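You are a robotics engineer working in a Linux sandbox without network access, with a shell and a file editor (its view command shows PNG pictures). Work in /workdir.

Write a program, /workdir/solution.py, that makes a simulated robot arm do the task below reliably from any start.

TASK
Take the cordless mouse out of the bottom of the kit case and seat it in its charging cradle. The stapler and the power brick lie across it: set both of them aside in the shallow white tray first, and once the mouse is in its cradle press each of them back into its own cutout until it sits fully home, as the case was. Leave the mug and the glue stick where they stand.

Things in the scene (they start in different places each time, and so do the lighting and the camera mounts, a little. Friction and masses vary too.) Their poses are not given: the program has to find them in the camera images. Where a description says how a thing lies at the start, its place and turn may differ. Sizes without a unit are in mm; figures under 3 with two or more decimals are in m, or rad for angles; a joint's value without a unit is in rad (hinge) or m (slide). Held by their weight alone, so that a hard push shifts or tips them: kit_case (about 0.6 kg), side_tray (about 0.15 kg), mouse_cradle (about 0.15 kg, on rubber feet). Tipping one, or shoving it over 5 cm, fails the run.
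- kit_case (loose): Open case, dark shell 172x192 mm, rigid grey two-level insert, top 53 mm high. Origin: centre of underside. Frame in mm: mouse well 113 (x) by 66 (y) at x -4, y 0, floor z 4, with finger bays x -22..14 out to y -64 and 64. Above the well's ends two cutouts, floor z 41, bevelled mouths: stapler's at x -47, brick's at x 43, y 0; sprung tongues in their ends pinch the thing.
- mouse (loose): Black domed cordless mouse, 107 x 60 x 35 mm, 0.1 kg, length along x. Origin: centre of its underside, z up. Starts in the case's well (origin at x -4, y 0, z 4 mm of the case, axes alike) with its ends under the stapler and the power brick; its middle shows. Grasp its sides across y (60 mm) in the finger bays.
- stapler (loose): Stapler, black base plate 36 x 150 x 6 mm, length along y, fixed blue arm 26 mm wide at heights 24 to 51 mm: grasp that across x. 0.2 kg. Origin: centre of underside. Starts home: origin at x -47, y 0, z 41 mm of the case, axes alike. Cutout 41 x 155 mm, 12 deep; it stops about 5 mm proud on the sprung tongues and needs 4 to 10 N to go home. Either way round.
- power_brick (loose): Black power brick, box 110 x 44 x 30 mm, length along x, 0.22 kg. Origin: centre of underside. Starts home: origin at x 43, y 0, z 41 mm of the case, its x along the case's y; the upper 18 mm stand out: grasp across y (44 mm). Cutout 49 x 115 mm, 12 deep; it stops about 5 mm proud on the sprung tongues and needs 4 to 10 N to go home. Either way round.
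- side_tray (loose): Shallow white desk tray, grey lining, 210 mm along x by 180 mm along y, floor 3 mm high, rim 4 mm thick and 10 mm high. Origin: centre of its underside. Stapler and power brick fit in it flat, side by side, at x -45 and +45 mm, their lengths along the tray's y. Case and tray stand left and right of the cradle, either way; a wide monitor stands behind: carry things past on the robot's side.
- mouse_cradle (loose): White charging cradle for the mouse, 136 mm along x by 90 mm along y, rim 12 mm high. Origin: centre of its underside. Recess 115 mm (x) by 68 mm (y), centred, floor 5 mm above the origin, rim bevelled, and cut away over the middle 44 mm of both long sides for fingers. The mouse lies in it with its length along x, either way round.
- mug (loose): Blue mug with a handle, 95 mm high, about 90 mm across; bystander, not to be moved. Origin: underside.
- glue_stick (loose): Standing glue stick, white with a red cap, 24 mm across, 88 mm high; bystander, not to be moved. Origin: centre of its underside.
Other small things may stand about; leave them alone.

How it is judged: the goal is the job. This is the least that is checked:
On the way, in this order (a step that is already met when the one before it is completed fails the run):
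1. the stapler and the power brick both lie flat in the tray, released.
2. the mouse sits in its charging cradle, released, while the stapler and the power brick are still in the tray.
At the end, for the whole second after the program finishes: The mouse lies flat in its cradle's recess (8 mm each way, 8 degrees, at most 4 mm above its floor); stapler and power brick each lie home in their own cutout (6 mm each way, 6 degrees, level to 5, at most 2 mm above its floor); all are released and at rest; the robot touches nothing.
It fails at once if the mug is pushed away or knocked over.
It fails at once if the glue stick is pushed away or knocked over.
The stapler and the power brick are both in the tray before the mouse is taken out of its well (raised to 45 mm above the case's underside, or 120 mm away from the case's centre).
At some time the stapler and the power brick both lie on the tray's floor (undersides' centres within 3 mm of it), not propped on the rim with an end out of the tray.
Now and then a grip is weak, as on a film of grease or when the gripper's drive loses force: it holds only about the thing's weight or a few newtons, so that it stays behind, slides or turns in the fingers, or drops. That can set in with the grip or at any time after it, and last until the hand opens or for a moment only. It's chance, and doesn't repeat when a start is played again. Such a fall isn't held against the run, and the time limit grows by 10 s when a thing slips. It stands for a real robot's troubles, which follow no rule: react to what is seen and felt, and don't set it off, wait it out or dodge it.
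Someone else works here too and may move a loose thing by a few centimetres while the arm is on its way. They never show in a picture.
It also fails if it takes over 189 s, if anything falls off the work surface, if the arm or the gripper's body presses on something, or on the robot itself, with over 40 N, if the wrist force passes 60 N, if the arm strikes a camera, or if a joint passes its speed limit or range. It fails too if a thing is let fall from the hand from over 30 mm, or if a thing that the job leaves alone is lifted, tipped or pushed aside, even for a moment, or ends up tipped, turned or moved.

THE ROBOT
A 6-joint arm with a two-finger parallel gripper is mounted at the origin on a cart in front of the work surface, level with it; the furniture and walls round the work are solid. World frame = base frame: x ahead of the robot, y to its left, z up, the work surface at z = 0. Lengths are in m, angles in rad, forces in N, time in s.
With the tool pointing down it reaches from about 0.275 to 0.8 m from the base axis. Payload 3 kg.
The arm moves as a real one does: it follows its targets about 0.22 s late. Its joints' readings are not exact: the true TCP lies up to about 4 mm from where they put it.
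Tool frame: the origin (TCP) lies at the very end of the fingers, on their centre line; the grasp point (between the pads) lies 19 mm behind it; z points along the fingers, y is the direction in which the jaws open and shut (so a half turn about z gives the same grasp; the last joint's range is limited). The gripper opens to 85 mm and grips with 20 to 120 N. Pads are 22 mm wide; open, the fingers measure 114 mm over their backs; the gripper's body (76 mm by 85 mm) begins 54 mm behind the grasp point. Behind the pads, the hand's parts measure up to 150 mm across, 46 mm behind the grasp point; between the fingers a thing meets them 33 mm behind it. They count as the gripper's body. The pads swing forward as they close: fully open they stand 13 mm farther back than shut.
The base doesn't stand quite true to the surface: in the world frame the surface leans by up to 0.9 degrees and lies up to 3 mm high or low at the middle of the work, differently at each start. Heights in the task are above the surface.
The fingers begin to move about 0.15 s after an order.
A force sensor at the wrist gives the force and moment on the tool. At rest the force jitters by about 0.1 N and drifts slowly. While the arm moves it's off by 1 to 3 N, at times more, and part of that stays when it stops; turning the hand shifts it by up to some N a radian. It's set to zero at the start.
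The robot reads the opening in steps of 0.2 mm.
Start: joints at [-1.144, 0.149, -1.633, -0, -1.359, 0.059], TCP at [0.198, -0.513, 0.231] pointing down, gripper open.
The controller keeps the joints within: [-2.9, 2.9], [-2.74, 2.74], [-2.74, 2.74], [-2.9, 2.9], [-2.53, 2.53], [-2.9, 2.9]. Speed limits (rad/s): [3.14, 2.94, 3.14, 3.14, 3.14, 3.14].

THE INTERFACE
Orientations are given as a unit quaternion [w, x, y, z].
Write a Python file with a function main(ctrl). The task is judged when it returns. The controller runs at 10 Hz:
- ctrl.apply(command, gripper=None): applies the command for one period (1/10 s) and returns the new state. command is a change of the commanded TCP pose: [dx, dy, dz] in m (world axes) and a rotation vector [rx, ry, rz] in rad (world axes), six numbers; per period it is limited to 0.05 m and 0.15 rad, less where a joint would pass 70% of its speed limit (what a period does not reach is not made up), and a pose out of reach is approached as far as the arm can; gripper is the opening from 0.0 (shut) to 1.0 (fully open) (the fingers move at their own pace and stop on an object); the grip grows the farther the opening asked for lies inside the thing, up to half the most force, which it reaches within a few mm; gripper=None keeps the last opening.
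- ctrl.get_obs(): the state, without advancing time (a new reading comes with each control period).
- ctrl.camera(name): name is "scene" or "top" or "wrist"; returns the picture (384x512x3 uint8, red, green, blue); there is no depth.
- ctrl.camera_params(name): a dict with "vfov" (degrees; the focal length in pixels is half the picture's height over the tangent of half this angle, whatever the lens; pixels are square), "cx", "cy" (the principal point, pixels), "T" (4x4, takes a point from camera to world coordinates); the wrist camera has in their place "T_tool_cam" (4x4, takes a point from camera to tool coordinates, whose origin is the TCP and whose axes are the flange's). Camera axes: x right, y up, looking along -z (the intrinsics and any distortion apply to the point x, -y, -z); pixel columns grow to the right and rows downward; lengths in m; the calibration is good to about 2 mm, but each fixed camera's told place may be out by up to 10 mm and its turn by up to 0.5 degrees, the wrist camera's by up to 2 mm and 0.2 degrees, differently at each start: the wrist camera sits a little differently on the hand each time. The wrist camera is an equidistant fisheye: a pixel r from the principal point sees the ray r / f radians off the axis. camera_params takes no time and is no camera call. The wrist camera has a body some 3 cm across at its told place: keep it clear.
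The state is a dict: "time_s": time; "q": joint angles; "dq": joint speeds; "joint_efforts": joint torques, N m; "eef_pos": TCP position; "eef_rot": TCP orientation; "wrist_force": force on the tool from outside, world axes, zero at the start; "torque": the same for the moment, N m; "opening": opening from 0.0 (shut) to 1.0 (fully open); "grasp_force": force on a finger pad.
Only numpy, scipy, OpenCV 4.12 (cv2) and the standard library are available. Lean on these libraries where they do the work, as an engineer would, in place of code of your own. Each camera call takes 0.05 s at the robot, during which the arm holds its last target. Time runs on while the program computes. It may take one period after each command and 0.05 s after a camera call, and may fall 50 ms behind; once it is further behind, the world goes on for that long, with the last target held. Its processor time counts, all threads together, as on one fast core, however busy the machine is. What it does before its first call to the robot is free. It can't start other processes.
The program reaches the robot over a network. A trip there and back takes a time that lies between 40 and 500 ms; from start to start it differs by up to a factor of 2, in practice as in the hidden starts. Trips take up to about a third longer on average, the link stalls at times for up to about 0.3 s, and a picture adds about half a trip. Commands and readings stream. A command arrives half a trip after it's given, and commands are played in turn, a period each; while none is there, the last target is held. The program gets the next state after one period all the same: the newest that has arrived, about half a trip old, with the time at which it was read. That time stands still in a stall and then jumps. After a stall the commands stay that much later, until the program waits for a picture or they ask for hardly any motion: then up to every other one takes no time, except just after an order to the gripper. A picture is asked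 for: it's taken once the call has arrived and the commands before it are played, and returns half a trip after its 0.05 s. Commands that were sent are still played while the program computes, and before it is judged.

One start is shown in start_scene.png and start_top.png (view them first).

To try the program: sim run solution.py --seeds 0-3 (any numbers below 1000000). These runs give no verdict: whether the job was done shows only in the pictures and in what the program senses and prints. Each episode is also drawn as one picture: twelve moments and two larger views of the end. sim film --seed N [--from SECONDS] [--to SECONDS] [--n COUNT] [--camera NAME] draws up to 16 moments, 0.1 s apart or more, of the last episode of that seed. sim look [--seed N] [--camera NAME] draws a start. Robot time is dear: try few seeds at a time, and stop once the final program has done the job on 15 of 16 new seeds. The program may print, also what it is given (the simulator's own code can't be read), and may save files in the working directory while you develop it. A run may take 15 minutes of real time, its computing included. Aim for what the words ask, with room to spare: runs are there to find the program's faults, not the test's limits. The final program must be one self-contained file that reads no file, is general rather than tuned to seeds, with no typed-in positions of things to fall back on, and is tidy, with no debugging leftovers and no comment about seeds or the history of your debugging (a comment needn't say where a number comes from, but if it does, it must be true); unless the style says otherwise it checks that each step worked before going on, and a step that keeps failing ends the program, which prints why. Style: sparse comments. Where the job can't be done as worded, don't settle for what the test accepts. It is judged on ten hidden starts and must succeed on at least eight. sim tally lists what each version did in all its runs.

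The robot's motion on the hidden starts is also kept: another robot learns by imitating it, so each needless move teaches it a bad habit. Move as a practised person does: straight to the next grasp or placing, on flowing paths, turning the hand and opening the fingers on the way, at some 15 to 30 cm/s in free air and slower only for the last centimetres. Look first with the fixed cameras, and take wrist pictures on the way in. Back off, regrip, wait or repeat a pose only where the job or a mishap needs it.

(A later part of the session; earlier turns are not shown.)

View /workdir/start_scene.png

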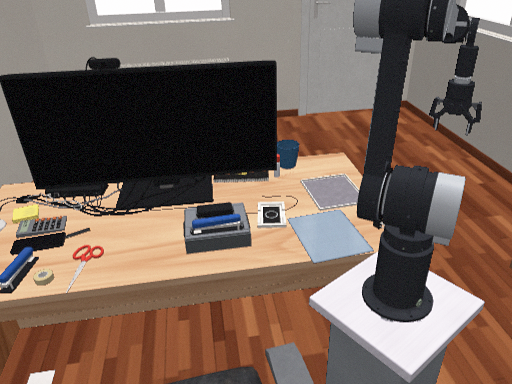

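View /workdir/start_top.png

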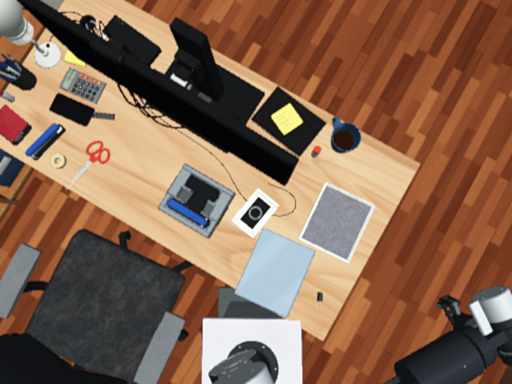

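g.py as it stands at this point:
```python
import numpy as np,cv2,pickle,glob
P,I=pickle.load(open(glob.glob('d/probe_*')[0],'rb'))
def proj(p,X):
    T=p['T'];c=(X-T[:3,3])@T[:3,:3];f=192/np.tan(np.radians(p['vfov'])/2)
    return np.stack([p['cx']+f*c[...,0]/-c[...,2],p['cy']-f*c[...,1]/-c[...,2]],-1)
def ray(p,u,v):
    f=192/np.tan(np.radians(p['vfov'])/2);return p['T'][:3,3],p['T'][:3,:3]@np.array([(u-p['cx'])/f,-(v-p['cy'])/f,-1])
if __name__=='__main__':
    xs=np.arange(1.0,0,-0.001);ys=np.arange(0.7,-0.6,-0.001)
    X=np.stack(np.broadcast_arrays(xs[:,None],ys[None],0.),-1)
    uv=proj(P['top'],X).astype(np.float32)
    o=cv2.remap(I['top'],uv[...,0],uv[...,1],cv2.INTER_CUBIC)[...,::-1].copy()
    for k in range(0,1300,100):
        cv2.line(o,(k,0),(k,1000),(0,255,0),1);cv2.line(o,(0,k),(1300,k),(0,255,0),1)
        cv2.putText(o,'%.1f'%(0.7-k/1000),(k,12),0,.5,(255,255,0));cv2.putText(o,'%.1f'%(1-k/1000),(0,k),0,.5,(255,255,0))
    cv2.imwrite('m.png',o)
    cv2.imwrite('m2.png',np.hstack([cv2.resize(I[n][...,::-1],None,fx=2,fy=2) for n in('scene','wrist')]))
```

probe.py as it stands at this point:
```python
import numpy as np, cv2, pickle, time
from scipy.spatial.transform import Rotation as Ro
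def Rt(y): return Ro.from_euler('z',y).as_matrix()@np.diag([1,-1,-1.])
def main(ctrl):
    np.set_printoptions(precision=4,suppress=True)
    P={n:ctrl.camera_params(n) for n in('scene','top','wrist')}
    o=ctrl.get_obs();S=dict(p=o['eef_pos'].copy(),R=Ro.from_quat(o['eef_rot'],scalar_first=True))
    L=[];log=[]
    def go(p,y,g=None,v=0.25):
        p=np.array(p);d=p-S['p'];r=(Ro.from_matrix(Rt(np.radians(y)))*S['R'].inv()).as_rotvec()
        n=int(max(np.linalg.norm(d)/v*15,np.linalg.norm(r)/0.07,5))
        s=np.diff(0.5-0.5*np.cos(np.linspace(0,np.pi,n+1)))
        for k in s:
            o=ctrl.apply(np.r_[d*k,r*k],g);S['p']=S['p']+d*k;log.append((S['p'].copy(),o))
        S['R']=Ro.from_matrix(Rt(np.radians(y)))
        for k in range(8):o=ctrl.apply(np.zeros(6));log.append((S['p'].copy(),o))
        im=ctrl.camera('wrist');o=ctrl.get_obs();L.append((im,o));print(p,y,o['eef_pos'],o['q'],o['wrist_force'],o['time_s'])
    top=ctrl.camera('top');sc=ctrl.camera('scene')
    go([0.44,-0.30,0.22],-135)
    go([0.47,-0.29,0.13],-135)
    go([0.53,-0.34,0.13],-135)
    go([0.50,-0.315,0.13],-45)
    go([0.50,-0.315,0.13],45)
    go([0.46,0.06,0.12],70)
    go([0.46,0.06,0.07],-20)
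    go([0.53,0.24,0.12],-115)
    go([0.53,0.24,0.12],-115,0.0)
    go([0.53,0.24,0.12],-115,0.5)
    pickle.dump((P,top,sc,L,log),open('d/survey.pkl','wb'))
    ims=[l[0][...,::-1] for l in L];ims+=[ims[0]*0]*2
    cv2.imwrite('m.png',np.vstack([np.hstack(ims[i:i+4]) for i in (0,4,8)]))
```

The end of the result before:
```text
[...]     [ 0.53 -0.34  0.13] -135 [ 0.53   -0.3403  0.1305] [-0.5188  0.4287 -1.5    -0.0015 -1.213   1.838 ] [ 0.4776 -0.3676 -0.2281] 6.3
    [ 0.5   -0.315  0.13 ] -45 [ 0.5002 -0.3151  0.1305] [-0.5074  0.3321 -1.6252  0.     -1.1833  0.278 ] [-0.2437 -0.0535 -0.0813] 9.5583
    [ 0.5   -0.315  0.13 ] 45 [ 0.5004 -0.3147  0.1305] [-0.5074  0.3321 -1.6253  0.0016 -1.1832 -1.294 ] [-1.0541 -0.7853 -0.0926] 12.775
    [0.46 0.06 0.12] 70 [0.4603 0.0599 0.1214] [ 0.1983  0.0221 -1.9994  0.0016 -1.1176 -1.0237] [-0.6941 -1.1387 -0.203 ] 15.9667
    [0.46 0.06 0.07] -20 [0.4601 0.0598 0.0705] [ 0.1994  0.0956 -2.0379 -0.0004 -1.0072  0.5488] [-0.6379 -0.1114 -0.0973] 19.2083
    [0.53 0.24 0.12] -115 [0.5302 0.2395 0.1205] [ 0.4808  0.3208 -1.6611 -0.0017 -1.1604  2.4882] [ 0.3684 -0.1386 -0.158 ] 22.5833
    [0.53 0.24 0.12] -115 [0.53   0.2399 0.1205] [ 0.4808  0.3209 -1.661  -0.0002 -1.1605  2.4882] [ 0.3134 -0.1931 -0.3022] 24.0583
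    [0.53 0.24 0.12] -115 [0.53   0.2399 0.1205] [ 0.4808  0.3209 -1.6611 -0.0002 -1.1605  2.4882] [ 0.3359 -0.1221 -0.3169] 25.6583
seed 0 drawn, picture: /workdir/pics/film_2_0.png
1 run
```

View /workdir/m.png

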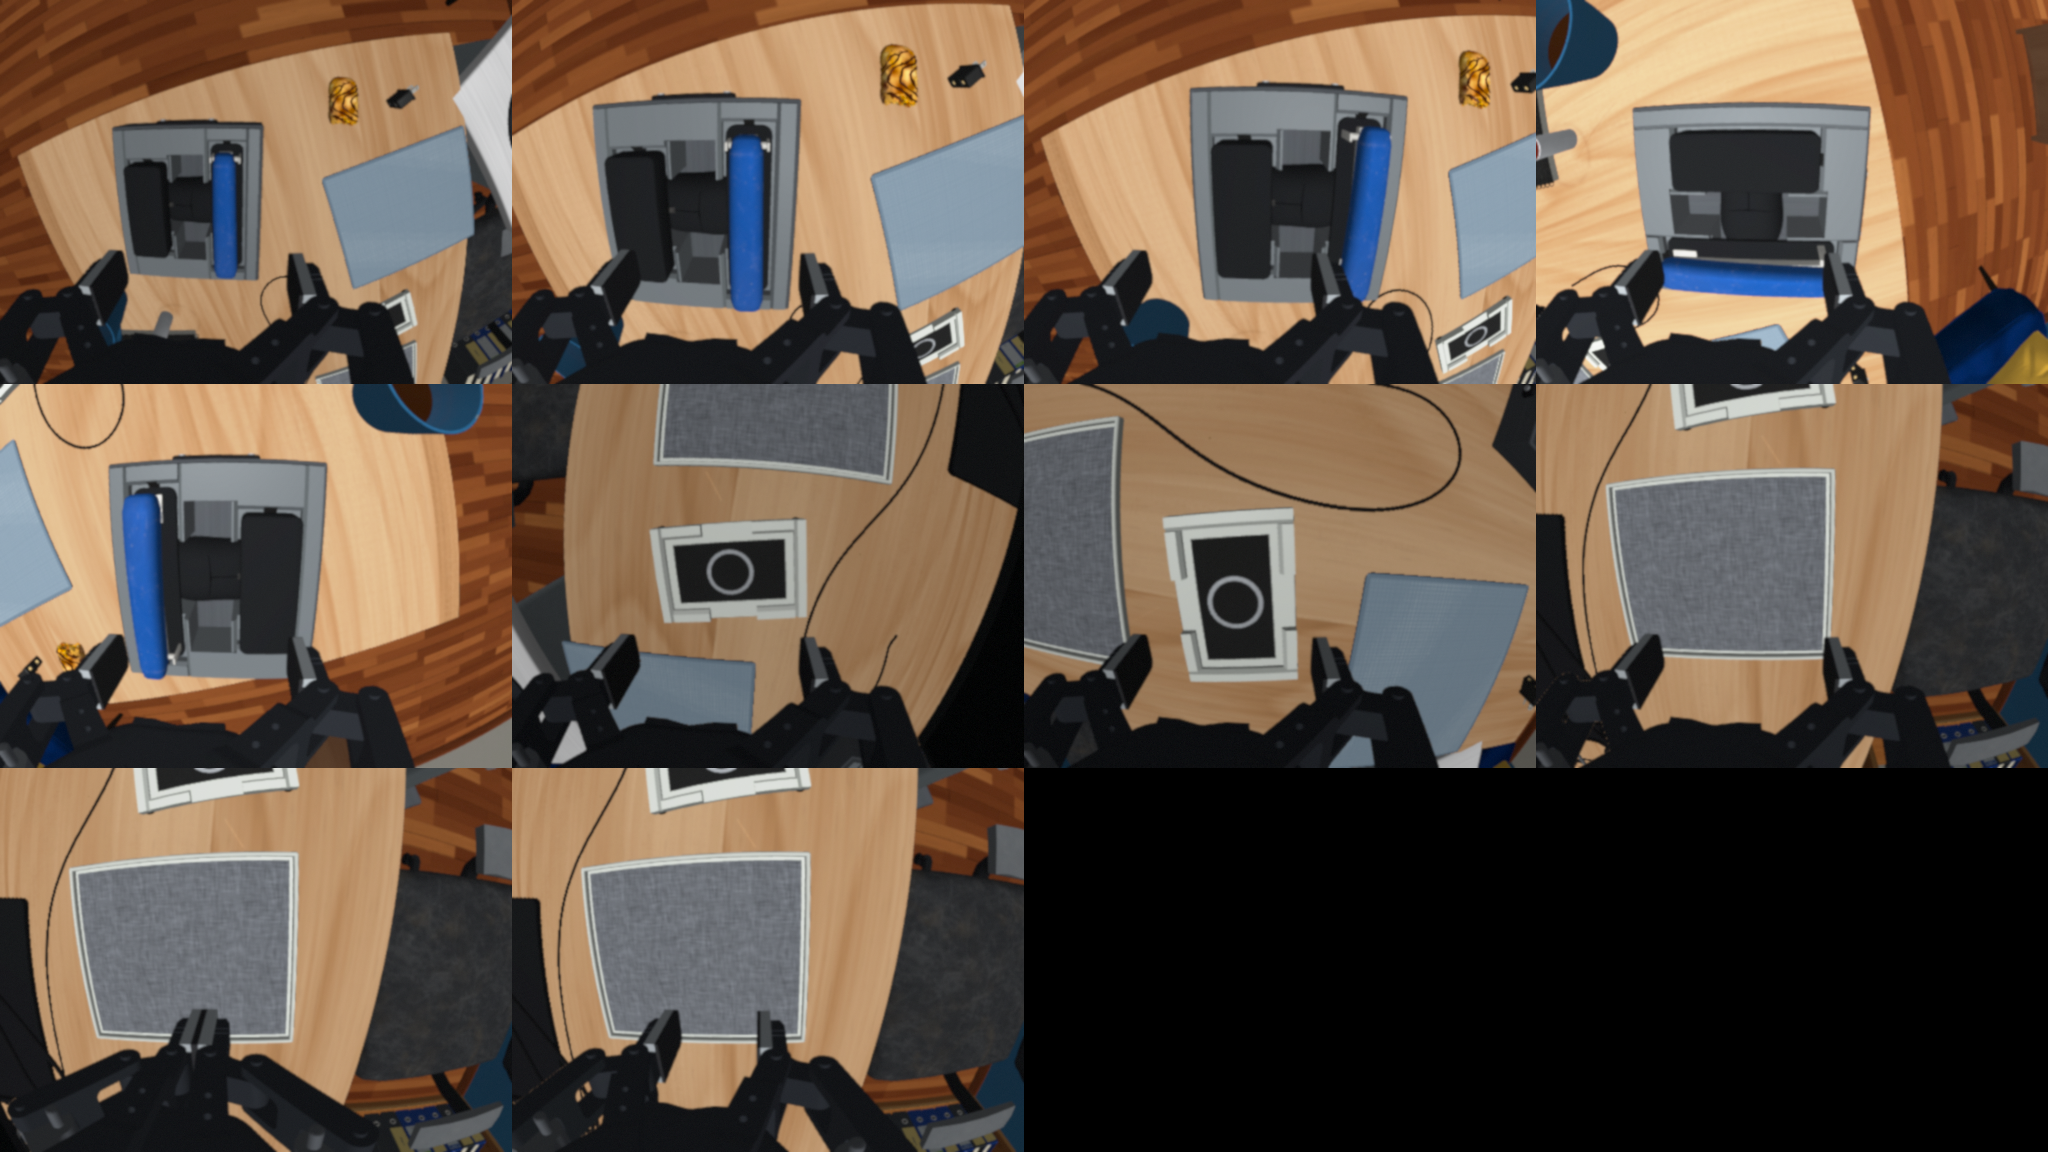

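```bash
cd /workdir; python3 - <<'E'
s=open('probe.py').read()
a=s.index("    go([0.44,-0.30");b=s.index("    pickle.dump")
s=s[:a]+'''    go([0.42,-0.22,0.20],0,t=25)
    go([0.40,-0.02,0.16],-30,t=25)
    go([0.42,0.15,0.16],-60,t=35)
    go([0.36,0.0,0.35],-20,t=55)
    go([0.42,0.2,0.35],-60,t=55)
'''+s[b:]
s=s.replace("def Rt(y): return Ro.from_euler('z',y).as_matrix()@","def Rt(y,t): return Ro.from_euler('ZY',[y,-np.radians(t)]).as_matrix()@").replace("Rt(np.radians(y))","Rt(np.radians(y),t)").replace("v=0.25","v=0.25,t=0").replace('survey.pkl','survey7.pkl')
s=s.replace("ims+=[ims[0]*0]*2","ims+=[top[...,::-1]]").replace("np.hstack(ims[i:i+4]) for i in (0,4,8)","np.hstack(ims[i:i+3]) for i in (0,3)")
open('probe2.py','w').write(s)
E
sim run probe2.py --seeds 7
for s in $(seq 12 59); do p=$(sim look --seed $s --camera top | awk '{print $2}'); mv $p d/ltop_$s.png; done
```

View /workdir/m.png

```text
seed 7: ran (13.54 s, 0.06 s of it while the program computed)
  peaks (forces smoothed over 0.04 s; joint_speed as a share of its limit): {'wrist_N': 0.87, 'joint_speed': 0.66}
  printed:
    [ 0.42 -0.22  0.2 ] 0 [ 0.4201 -0.2203  0.2006] [-0.5736 -0.3314 -2.176   0.288  -0.9428 -0.7017] [-0.2558 -0.015  -0.0164] 3.45
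    [ 0.4  -0.02  0.16] -30 [ 0.4004 -0.023   0.161 ] [ 0.2526 -0.5439 -2.4649 -0.3745 -0.9314  0.9502] [-0.2721  0.1542  0.0092] 5.6167
    [0.42 0.15 0.16] -60 [0.4203 0.1467 0.161 ] [ 0.7998  0.0037 -2.1153 -0.6174 -1.2704  2.1021] [-0.0447  0.1886  0.0156] 7.5583
    [0.36 0.   0.35] -20 [ 0.3603 -0.0032  0.3511] [ 0.7425 -1.1963 -2.6176 -0.8609 -1.2762  1.1515] [-0.3609  0.3178  0.0757] 9.9167
    [0.42 0.2  0.35] -60 [0.4203 0.1969 0.351 ] [ 1.0019  0.0574 -1.838  -0.8327 -1.7432  2.1096] [ 0.0008 -0.0308 -0.3254] 12.15
seed 7 drawn, picture: /workdir/pics/film_3_7.png
1 run
```

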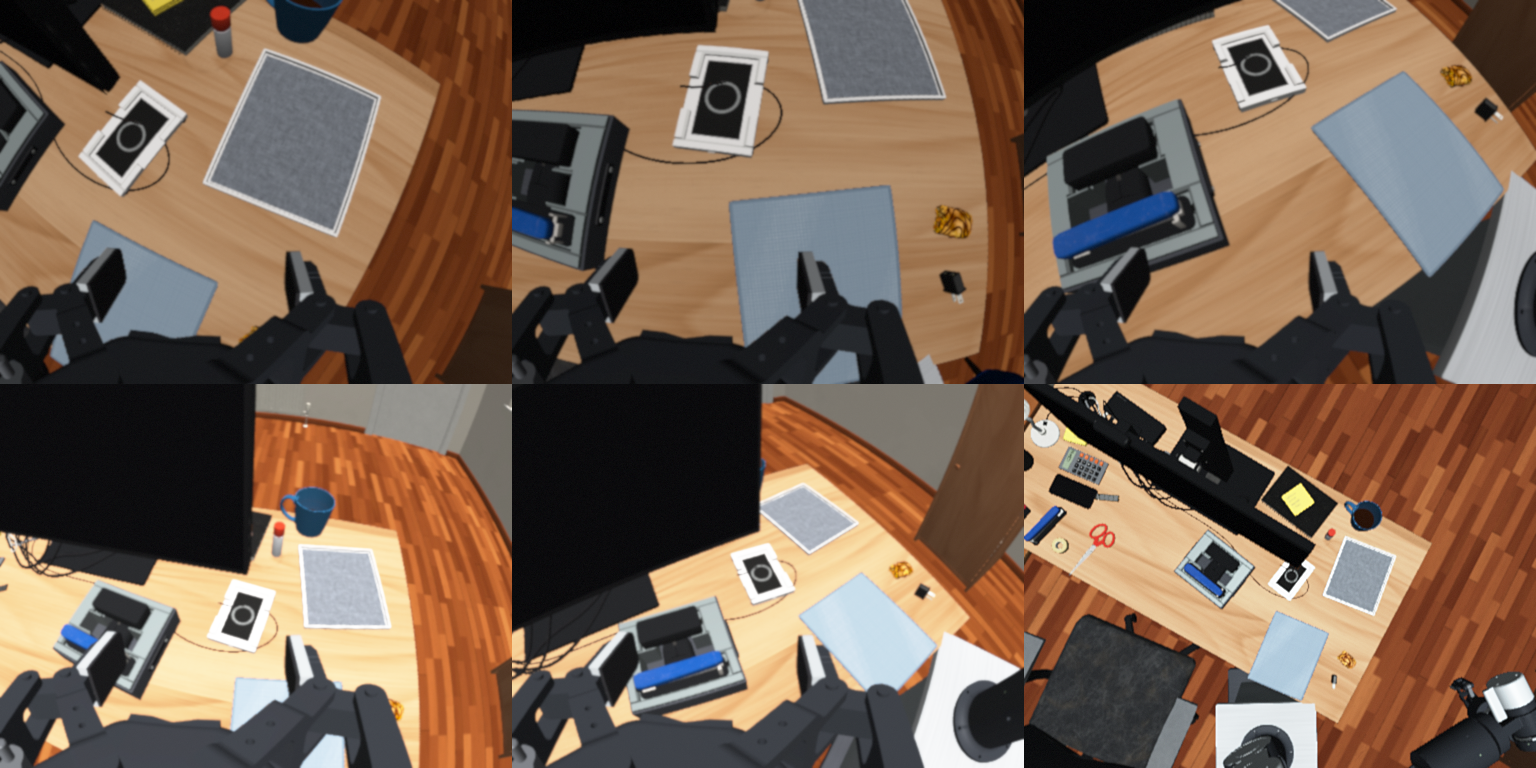

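```bash
cd /workdir; cat > g3.py <<'E'
import numpy as np,cv2,pickle
from scipy.spatial.transform import Rotation as Ro
np.set_printoptions(precision=4,suppress=True)
P,top,sc,L,log=pickle.load(open('d/survey7.pkl','rb'))
def wray(i,u,v):
    o=L[i][1];T=np.eye(4);T[:3,:3]=Ro.from_quat(o['eef_rot'],scalar_first=True).as_matrix();T[:3,3]=o['eef_pos'];T=T@P['wrist']['T_tool_cam']
    p=P['wrist'];f=192/np.tan(np.radians(p['vfov'])/2);x=(u-p['cx'])/f;y=(v-p['cy'])/f;r=np.hypot(x,y)
    return T[:3,3],T[:3,:3]@np.array([x/r*np.sin(r),-y/r*np.sin(r),-np.cos(r)])
def tri(rs):
    A=sum(np.eye(3)-np.outer(d,d) for o,d in rs);b=sum((np.eye(3)-np.outer(d,d))@o for o,d in rs);X=np.linalg.solve(A,b)
    return X,[round(np.linalg.norm(np.cross(X-o,d)),4) for o,d in rs]
X,r=tri([wray(0,105,90),wray(1,206,27),wray(3,243,189),wray(4,247,146)]);print(X,r,X@[.866,-.5,0])
print('cradle',tri([wray(0,131,137),wray(1,210,97),wray(2,232,65),wray(3,243,231),wray(4,250,189)]))
# vertical edge
for (i,u,v) in[(3,246,2),(4,250,2)]:print(wray(i,u,v))
o,d=wray(4,248,2);o2,d2=wray(3,246,2)
for a in [(0,0,10),(4,0,250),(3,0,152)]:
    o,d=wray(*a);Y=o+d*(X[2]-o[2])/d[2];print(Y,np.degrees(np.arctan2(*(Y-X)[1::-1])))
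from g import ray,proj
print(proj(P['top'],X),proj(P['scene'],X))
for z in (.3,.4,.45,.5):print(z,proj(P['top'],X*[1,1,0]+[0,0,z]),proj(P['scene'],X*[1,1,0]+[0,0,z]))
cv2.imwrite('m.png',np.hstack([cv2.resize(top[120:250,200:360,::-1],None,fx=5,fy=5),cv2.resize(sc[30:290,150:470,::-1],None,fx=2.5,fy=2.5)]))
print(P)
ims=[cv2.imread(f'd/ltop_{i}.png')[110:300,90:420] for i in range(12,60)]
cv2.imwrite('m2.png',np.vstack([np.hstack(ims[i:i+6]) for i in range(0,48,6)]))
E
python3 g3.py
```

View /workdir/m.png

View /workdir/m2.png

```text
[ 0.5698 -0.0991  0.1148] [np.float64(0.0005), np.float64(0.0045), np.float64(0.0046), np.float64(0.0005)] 0.5430052720308177
cradle (array([ 0.5556, -0.0872,  0.0062]), [np.float64(0.0014), np.float64(0.0008), np.float64(0.001), np.float64(0.0007), np.float64(0.0004)])
(array([ 0.2865, -0.0022,  0.4997]), array([ 0.9076, -0.3153, -0.2772]))
(array([0.3644, 0.2451, 0.4996]), array([ 0.4825, -0.8308, -0.2773]))
[0.7588 0.1495 0.1148] 52.76243499634515
[0.8376 0.3364 0.1148] 58.407962693454394
[0.8929 0.4449 0.1148] 59.294591902018574
[271.457 183.943] [278.8284 176.9417]
0.3 [275.8778 176.0459] [278.3031 124.9733]
0.4 [278.9665 170.5283] [277.9901  94.0136]
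0.45 [280.7627 167.3197] [277.825   77.6762]
0.5 [282.7653 163.7422] [277.6536  60.7241]
{'scene': {'vfov': 48.701556093904635, 'cx': 264.40565600190405, 'cy': 193.13475056503182, 'T': array([[-0.6239,  0.3574, -0.695 , -0.4238],
       [-0.7811, -0.3139,  0.5398,  0.7367],
       [-0.0252,  0.8796,  0.475 ,  0.7541],
       [ 0.    ,  0.    ,  0.    ,  1.    ]])}, 'top': {'vfov': 49.55701633766416, 'cx': 252.49360484660798, 'cy': 190.13477601657453, 'T': array([[-0.013 ,  0.9955, -0.0941,  0.4344],
       [-0.9998, -0.0114,  0.0169, -0.0209],
       [ 0.0157,  0.0943,  0.9954,  1.3557],
       [ 0.    ,  0.    ,  0.    ,  1.    ]])}, 'wrist': {'vfov': 65.70646984690485, 'cx': 249.08297349850403, 'cy': 195.00287307624706, 'T_tool_cam': array([[-0.0011,  0.9495,  0.3139,  0.0816],
       [ 1.    ,  0.001 ,  0.0005,  0.0245],
       [ 0.0001,  0.3139, -0.9495, -0.1424],
       [ 0.    ,  0.    ,  0.    ,  1.    ]])}}
```

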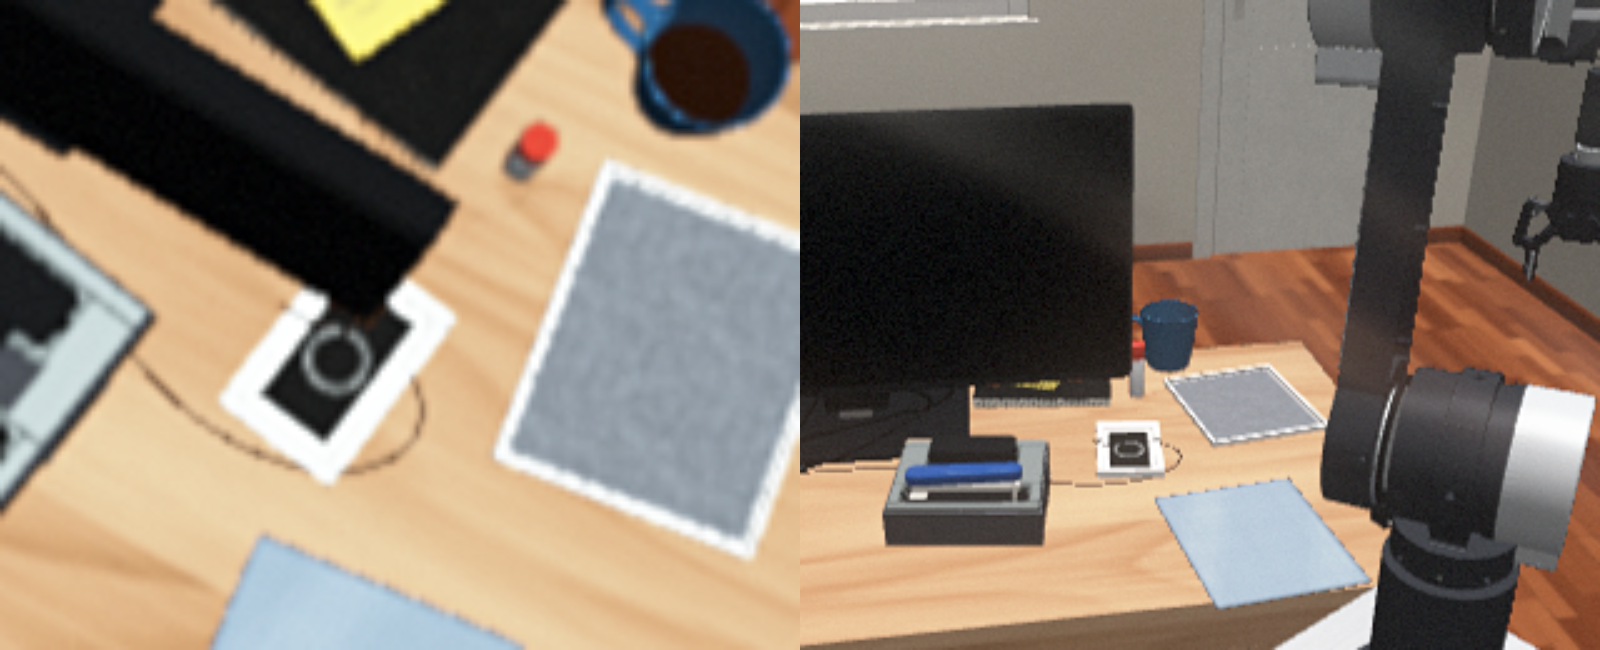

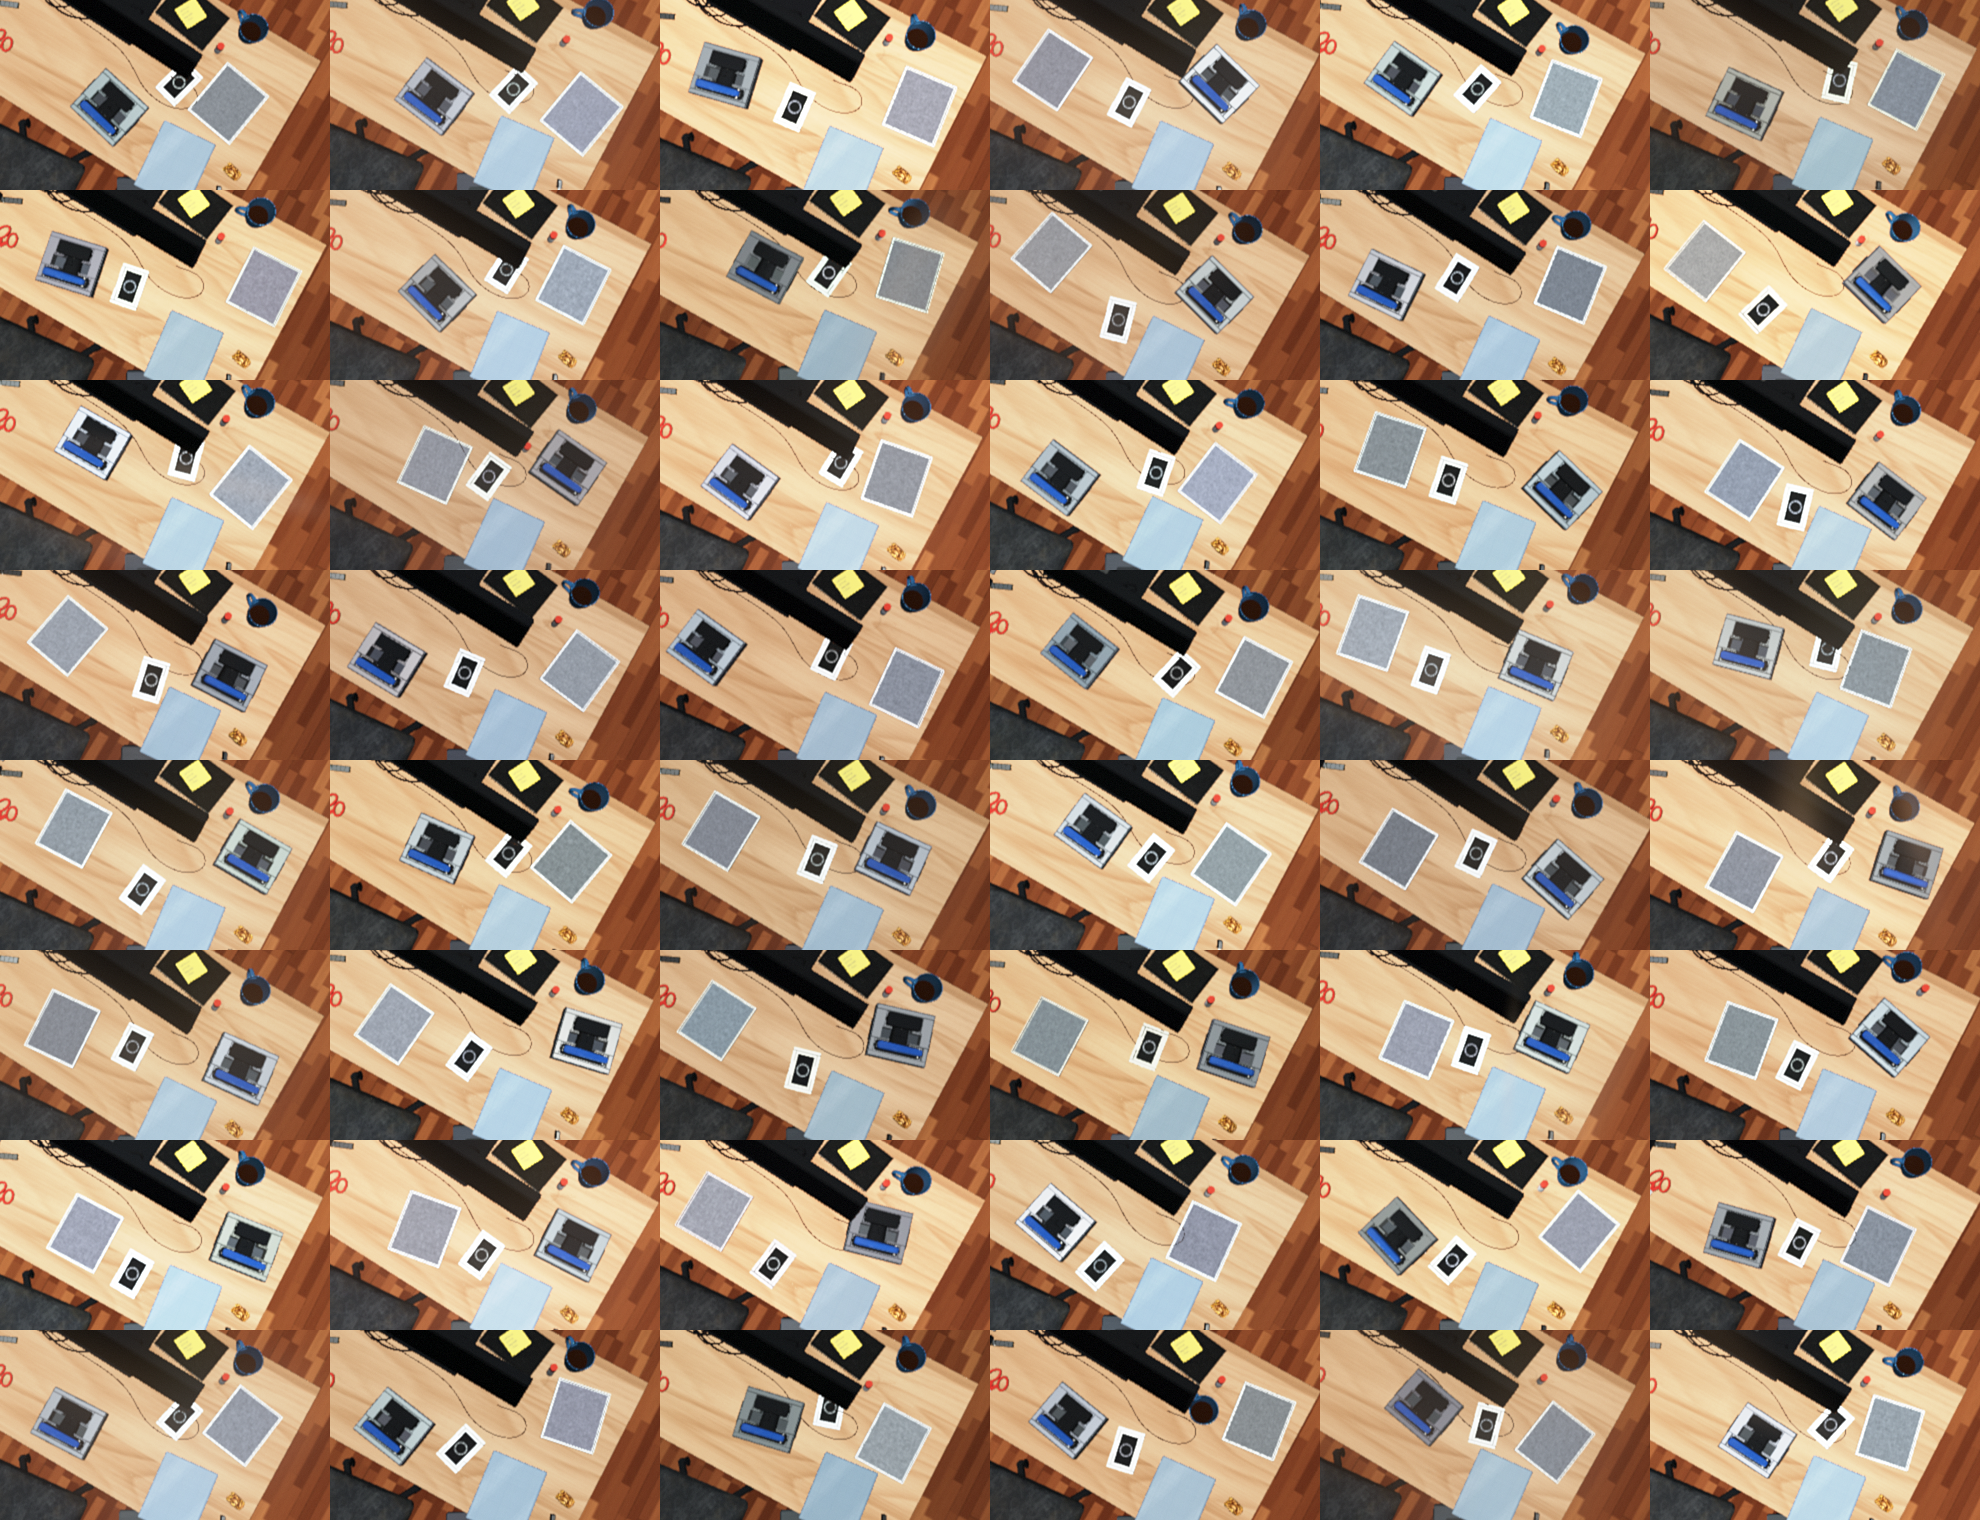

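```bash
cd /workdir; cat > k.py <<'E'
import numpy as np,pickle,cv2
from scipy.spatial.transform import Rotation as Ro
from scipy.optimize import least_squares
np.set_printoptions(precision=4,suppress=True,linewidth=150)
O=[o for f in('survey','survey7') for _,o in pickle.load(open(f'd/{f}.pkl','rb'))[4]]
q=np.array([o['q'] for o in O]);p=np.array([o['eef_pos'] for o in O]);R=Ro.from_quat([o['eef_rot'] for o in O],scalar_first=True)
import itertools
def rots(s):
    r=[Ro.from_rotvec(np.outer(q[:,i]*s[i],a)) for i,a in enumerate([(0,0,1),(0,1,0),(0,1,0),(0,0,1),(0,1,0),(0,0,1)])]
    c=[r[0]]
    for x in r[1:]:c.append(c[-1]*x)
    return c
best=[]
for s in itertools.product([1,-1],repeat=6):
    E=rots(s)[-1].inv()*R;m=E.mean();best.append(((E*m.inv()).magnitude().max(),s,m.as_rotvec()))
best.sort(key=lambda b:b[0]);print(best[:3])
c=rots(best[0][1]);M=[x.as_matrix() for x in c]
cols={'h':np.tile([0,0,1.],(len(q),1)),'x1':M[0][:,:,0],'y1':M[0][:,:,1],'a2':M[1][:,:,2],'x3':M[2][:,:,0],'a3':M[2][:,:,2],'y4':M[3][:,:,1],'x4':M[3][:,:,0],'d6':M[5][:,:,2]}
A=np.stack([v.ravel() for v in cols.values()],1);x=np.linalg.lstsq(A,p.ravel(),rcond=None)[0];print(dict(zip(cols,x.round(4))),abs(A@x-p.ravel()).max())
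P,top,sc,L,log=pickle.load(open('d/survey.pkl','rb'))
for c,o in log[:45]:print(c,o['eef_pos'],o['time_s'],o['wrist_force'])
cv2.imwrite('m.png',np.vstack([np.hstack([cv2.resize(L[i][0][y:y+260,x:x+300,::-1],None,fx=3.3,fy=3.3,interpolation=cv2.INTER_CUBIC) for i,x,y in r]) for r in [[(1,50,70),(3,70,80)],[(6,70,90),(9,30,70)]]]))
E
python3 k.py
```

View /workdir/m.png

View /workdir/pics/film_2_0.png

```text
[(np.float64(8.028648649545406e-16), (1, 1, -1, 1, -1, 1), array([0.    , 0.    , 3.1416])), (np.float64(0.8521528319574396), (1, -1, 1, -1, 1, 1), array([-0.1408,  0.0011,  3.0869])), (np.float64(1.012637702931993), (1, -1, 1, -1, -1, -1), array([ 2.9337,  0.0767, -0.2962]))]
{'h': np.float64(0.283), 'x1': np.float64(-0.0), 'y1': np.float64(0.0181), 'a2': np.float64(0.3768), 'x3': np.float64(0.0), 'a3': np.float64(0.5043), 'y4': np.float64(-0.0504), 'x4': np.float64(-0.0), 'd6': np.float64(0.3186)} 8.881784197001252e-16
[ 0.1993 -0.5115  0.2307] [ 0.1977 -0.513   0.2308] 0.475 [ 0.0106 -0.0796 -0.108 ]
[ 0.2043 -0.5072  0.2305] [ 0.1977 -0.513   0.2307] 0.575 [ 0.0113  0.0109 -0.0974]
[ 0.2123 -0.5002  0.2301] [ 0.1977 -0.513   0.2308] 0.675 [-0.3774  0.1333  0.1704]
[ 0.2232 -0.4905  0.2296] [ 0.1996 -0.5124  0.2319] 0.775 [-1.3809  0.011   0.2867]
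[ 0.2368 -0.4786  0.229 ] [ 0.2043 -0.5094  0.2334] 0.8667 [-0.164  -0.5429 -0.3779]
[ 0.2526 -0.4647  0.2283] [ 0.2108 -0.5034  0.2333] 0.9833 [-0.979  -0.7774 -0.8323]
[ 0.2702 -0.4493  0.2275] [ 0.2191 -0.4956  0.2327] 1.0833 [-0.6169  0.8556  0.3871]
[ 0.2891 -0.4326  0.2267] [ 0.2299 -0.4866  0.2322] 1.175 [-0.1131 -1.008   0.0762]
[ 0.3088 -0.4153  0.2258] [ 0.2453 -0.4733  0.2316] 1.2833 [-1.4606 -0.0518  0.3057]
[ 0.3289 -0.3977  0.2249] [ 0.2604 -0.4604  0.231 ] 1.375 [-0.2669  1.416  -1.3473]
[ 0.3486 -0.3804  0.2241] [ 0.2799 -0.4436  0.2302] 1.4833 [0.5955 0.3686 0.7165]
[ 0.3675 -0.3637  0.2232] [ 0.2991 -0.4271  0.2295] 1.5833 [-0.1131  0.8348  0.5133]
[ 0.3851 -0.3482  0.2224] [ 0.3171 -0.4114  0.2287] 1.675 [ 0.0225 -1.0078 -0.1446]
[ 0.4009 -0.3344  0.2217] [ 0.3385 -0.3929  0.2279] 1.7833 [-1.7361  0.6249 -0.6613]
[ 0.4145 -0.3225  0.2211] [ 0.3575 -0.3761  0.2277] 1.8833 [ 1.115  -0.588  -0.5363]
[ 0.4254 -0.3128  0.2206] [ 0.3734 -0.3609  0.2277] 1.975 [ 0.5219 -1.3114 -0.0284]
[ 0.4334 -0.3058  0.2203] [ 0.3896 -0.3438  0.2263] 2.0833 [ 0.1234 -0.207  -0.3001]
[ 0.4383 -0.3015  0.2201] [ 0.4036 -0.3307  0.2252] 2.1833 [-0.5273  0.0207 -0.6417]
[ 0.44 -0.3   0.22] [ 0.4157 -0.32    0.2247] 2.2833 [1.5288 0.8397 0.4567]
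[ 0.44 -0.3   0.22] [ 0.4251 -0.3116  0.2243] 2.3833 [ 0.1405 -0.8049 -0.6559]
[ 0.44 -0.3   0.22] [ 0.4315 -0.3058  0.2239] 2.4833 [ 0.3611 -0.5219 -0.3621]
[ 0.44 -0.3   0.22] [ 0.4353 -0.3026  0.2236] 2.5833 [ 0.4942 -0.3429  0.1987]
[ 0.44 -0.3   0.22] [ 0.4377 -0.3012  0.2226] 2.6833 [ 0.4577 -0.4347 -0.3995]
[ 0.44 -0.3   0.22] [ 0.4388 -0.3005  0.2216] 2.7833 [ 0.8888 -0.4281 -0.6657]
[ 0.44 -0.3   0.22] [ 0.4394 -0.3002  0.2209] 2.8833 [ 0.4534 -0.7992 -0.0548]
[ 0.44 -0.3   0.22] [ 0.4398 -0.3001  0.2207] 2.9833 [ 0.5583 -0.5729  0.0949]
[ 0.44 -0.3   0.22] [ 0.44   -0.3     0.2206] 3.0833 [ 0.7258 -0.3951 -0.1042]
[ 0.4429 -0.299   0.2114] [ 0.4402 -0.2999  0.2205] 3.4167 [ 0.6255 -0.5235 -0.0855]
[ 0.4504 -0.2965  0.1889] [ 0.4404 -0.2999  0.2204] 3.5083 [ 0.5058 -0.3636 -0.1081]
[ 0.4596 -0.2935  0.1611] [ 0.4428 -0.3007  0.2181] 3.6167 [-0.3882 -0.8032 -0.1919]
[ 0.4671 -0.291   0.1386] [ 0.4493 -0.3009  0.2088] 3.7167 [ 0.0111 -1.201   1.3936]
[ 0.47 -0.29  0.13] [ 0.456  -0.2987  0.1884] 3.8167 [ 1.8528 -0.525   0.0934]
[ 0.47 -0.29  0.13] [ 0.4628 -0.296   0.1657] 3.9167 [ 1.16   -0.3458 -1.652 ]
[ 0.47 -0.29  0.13] [ 0.4677 -0.2937  0.1481] 4.0167 [ 0.4299  0.5178 -0.178 ]
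[ 0.47 -0.29  0.13] [ 0.4695 -0.292   0.1386] 4.1083 [ 1.089  -0.6556 -0.3039]
[ 0.47 -0.29  0.13] [ 0.4702 -0.2911  0.134 ] 4.2167 [ 0.7732 -0.7101  0.0869]
[ 0.47 -0.29  0.13] [ 0.4705 -0.2909  0.1328] 4.3083 [ 0.6908 -0.4956 -0.3791]
[ 0.47 -0.29  0.13] [ 0.4704 -0.2908  0.132 ] 4.4167 [ 0.2389 -0.3625 -0.1822]
[ 0.47 -0.29  0.13] [ 0.4703 -0.2907  0.1314] 4.5167 [ 0.486  -0.5467 -0.2129]
[ 0.47 -0.29  0.13] [ 0.4702 -0.2906  0.1311] 4.6083 [ 0.445  -0.4567  0.065 ]
[ 0.4757 -0.2948  0.13  ] [ 0.4701 -0.2904  0.1306] 4.9167 [ 0.5255 -0.4362  0.0545]
[ 0.4907 -0.3073  0.13  ] [ 0.47   -0.2904  0.1303] 5.0167 [ 0.5875 -0.7448  0.3142]
[ 0.5093 -0.3227  0.13  ] [ 0.4705 -0.2906  0.1276] 5.1167 [-1.2952  0.1377 -0.854 ]
[ 0.5243 -0.3352  0.13  ] [ 0.4813 -0.2964  0.1282] 5.2167 [ 1.1016 -1.263   0.0888]
[ 0.53 -0.34  0.13] [ 0.4964 -0.3058  0.1293] 5.3167 [ 0.8861 -0.4748 -1.2563]
```

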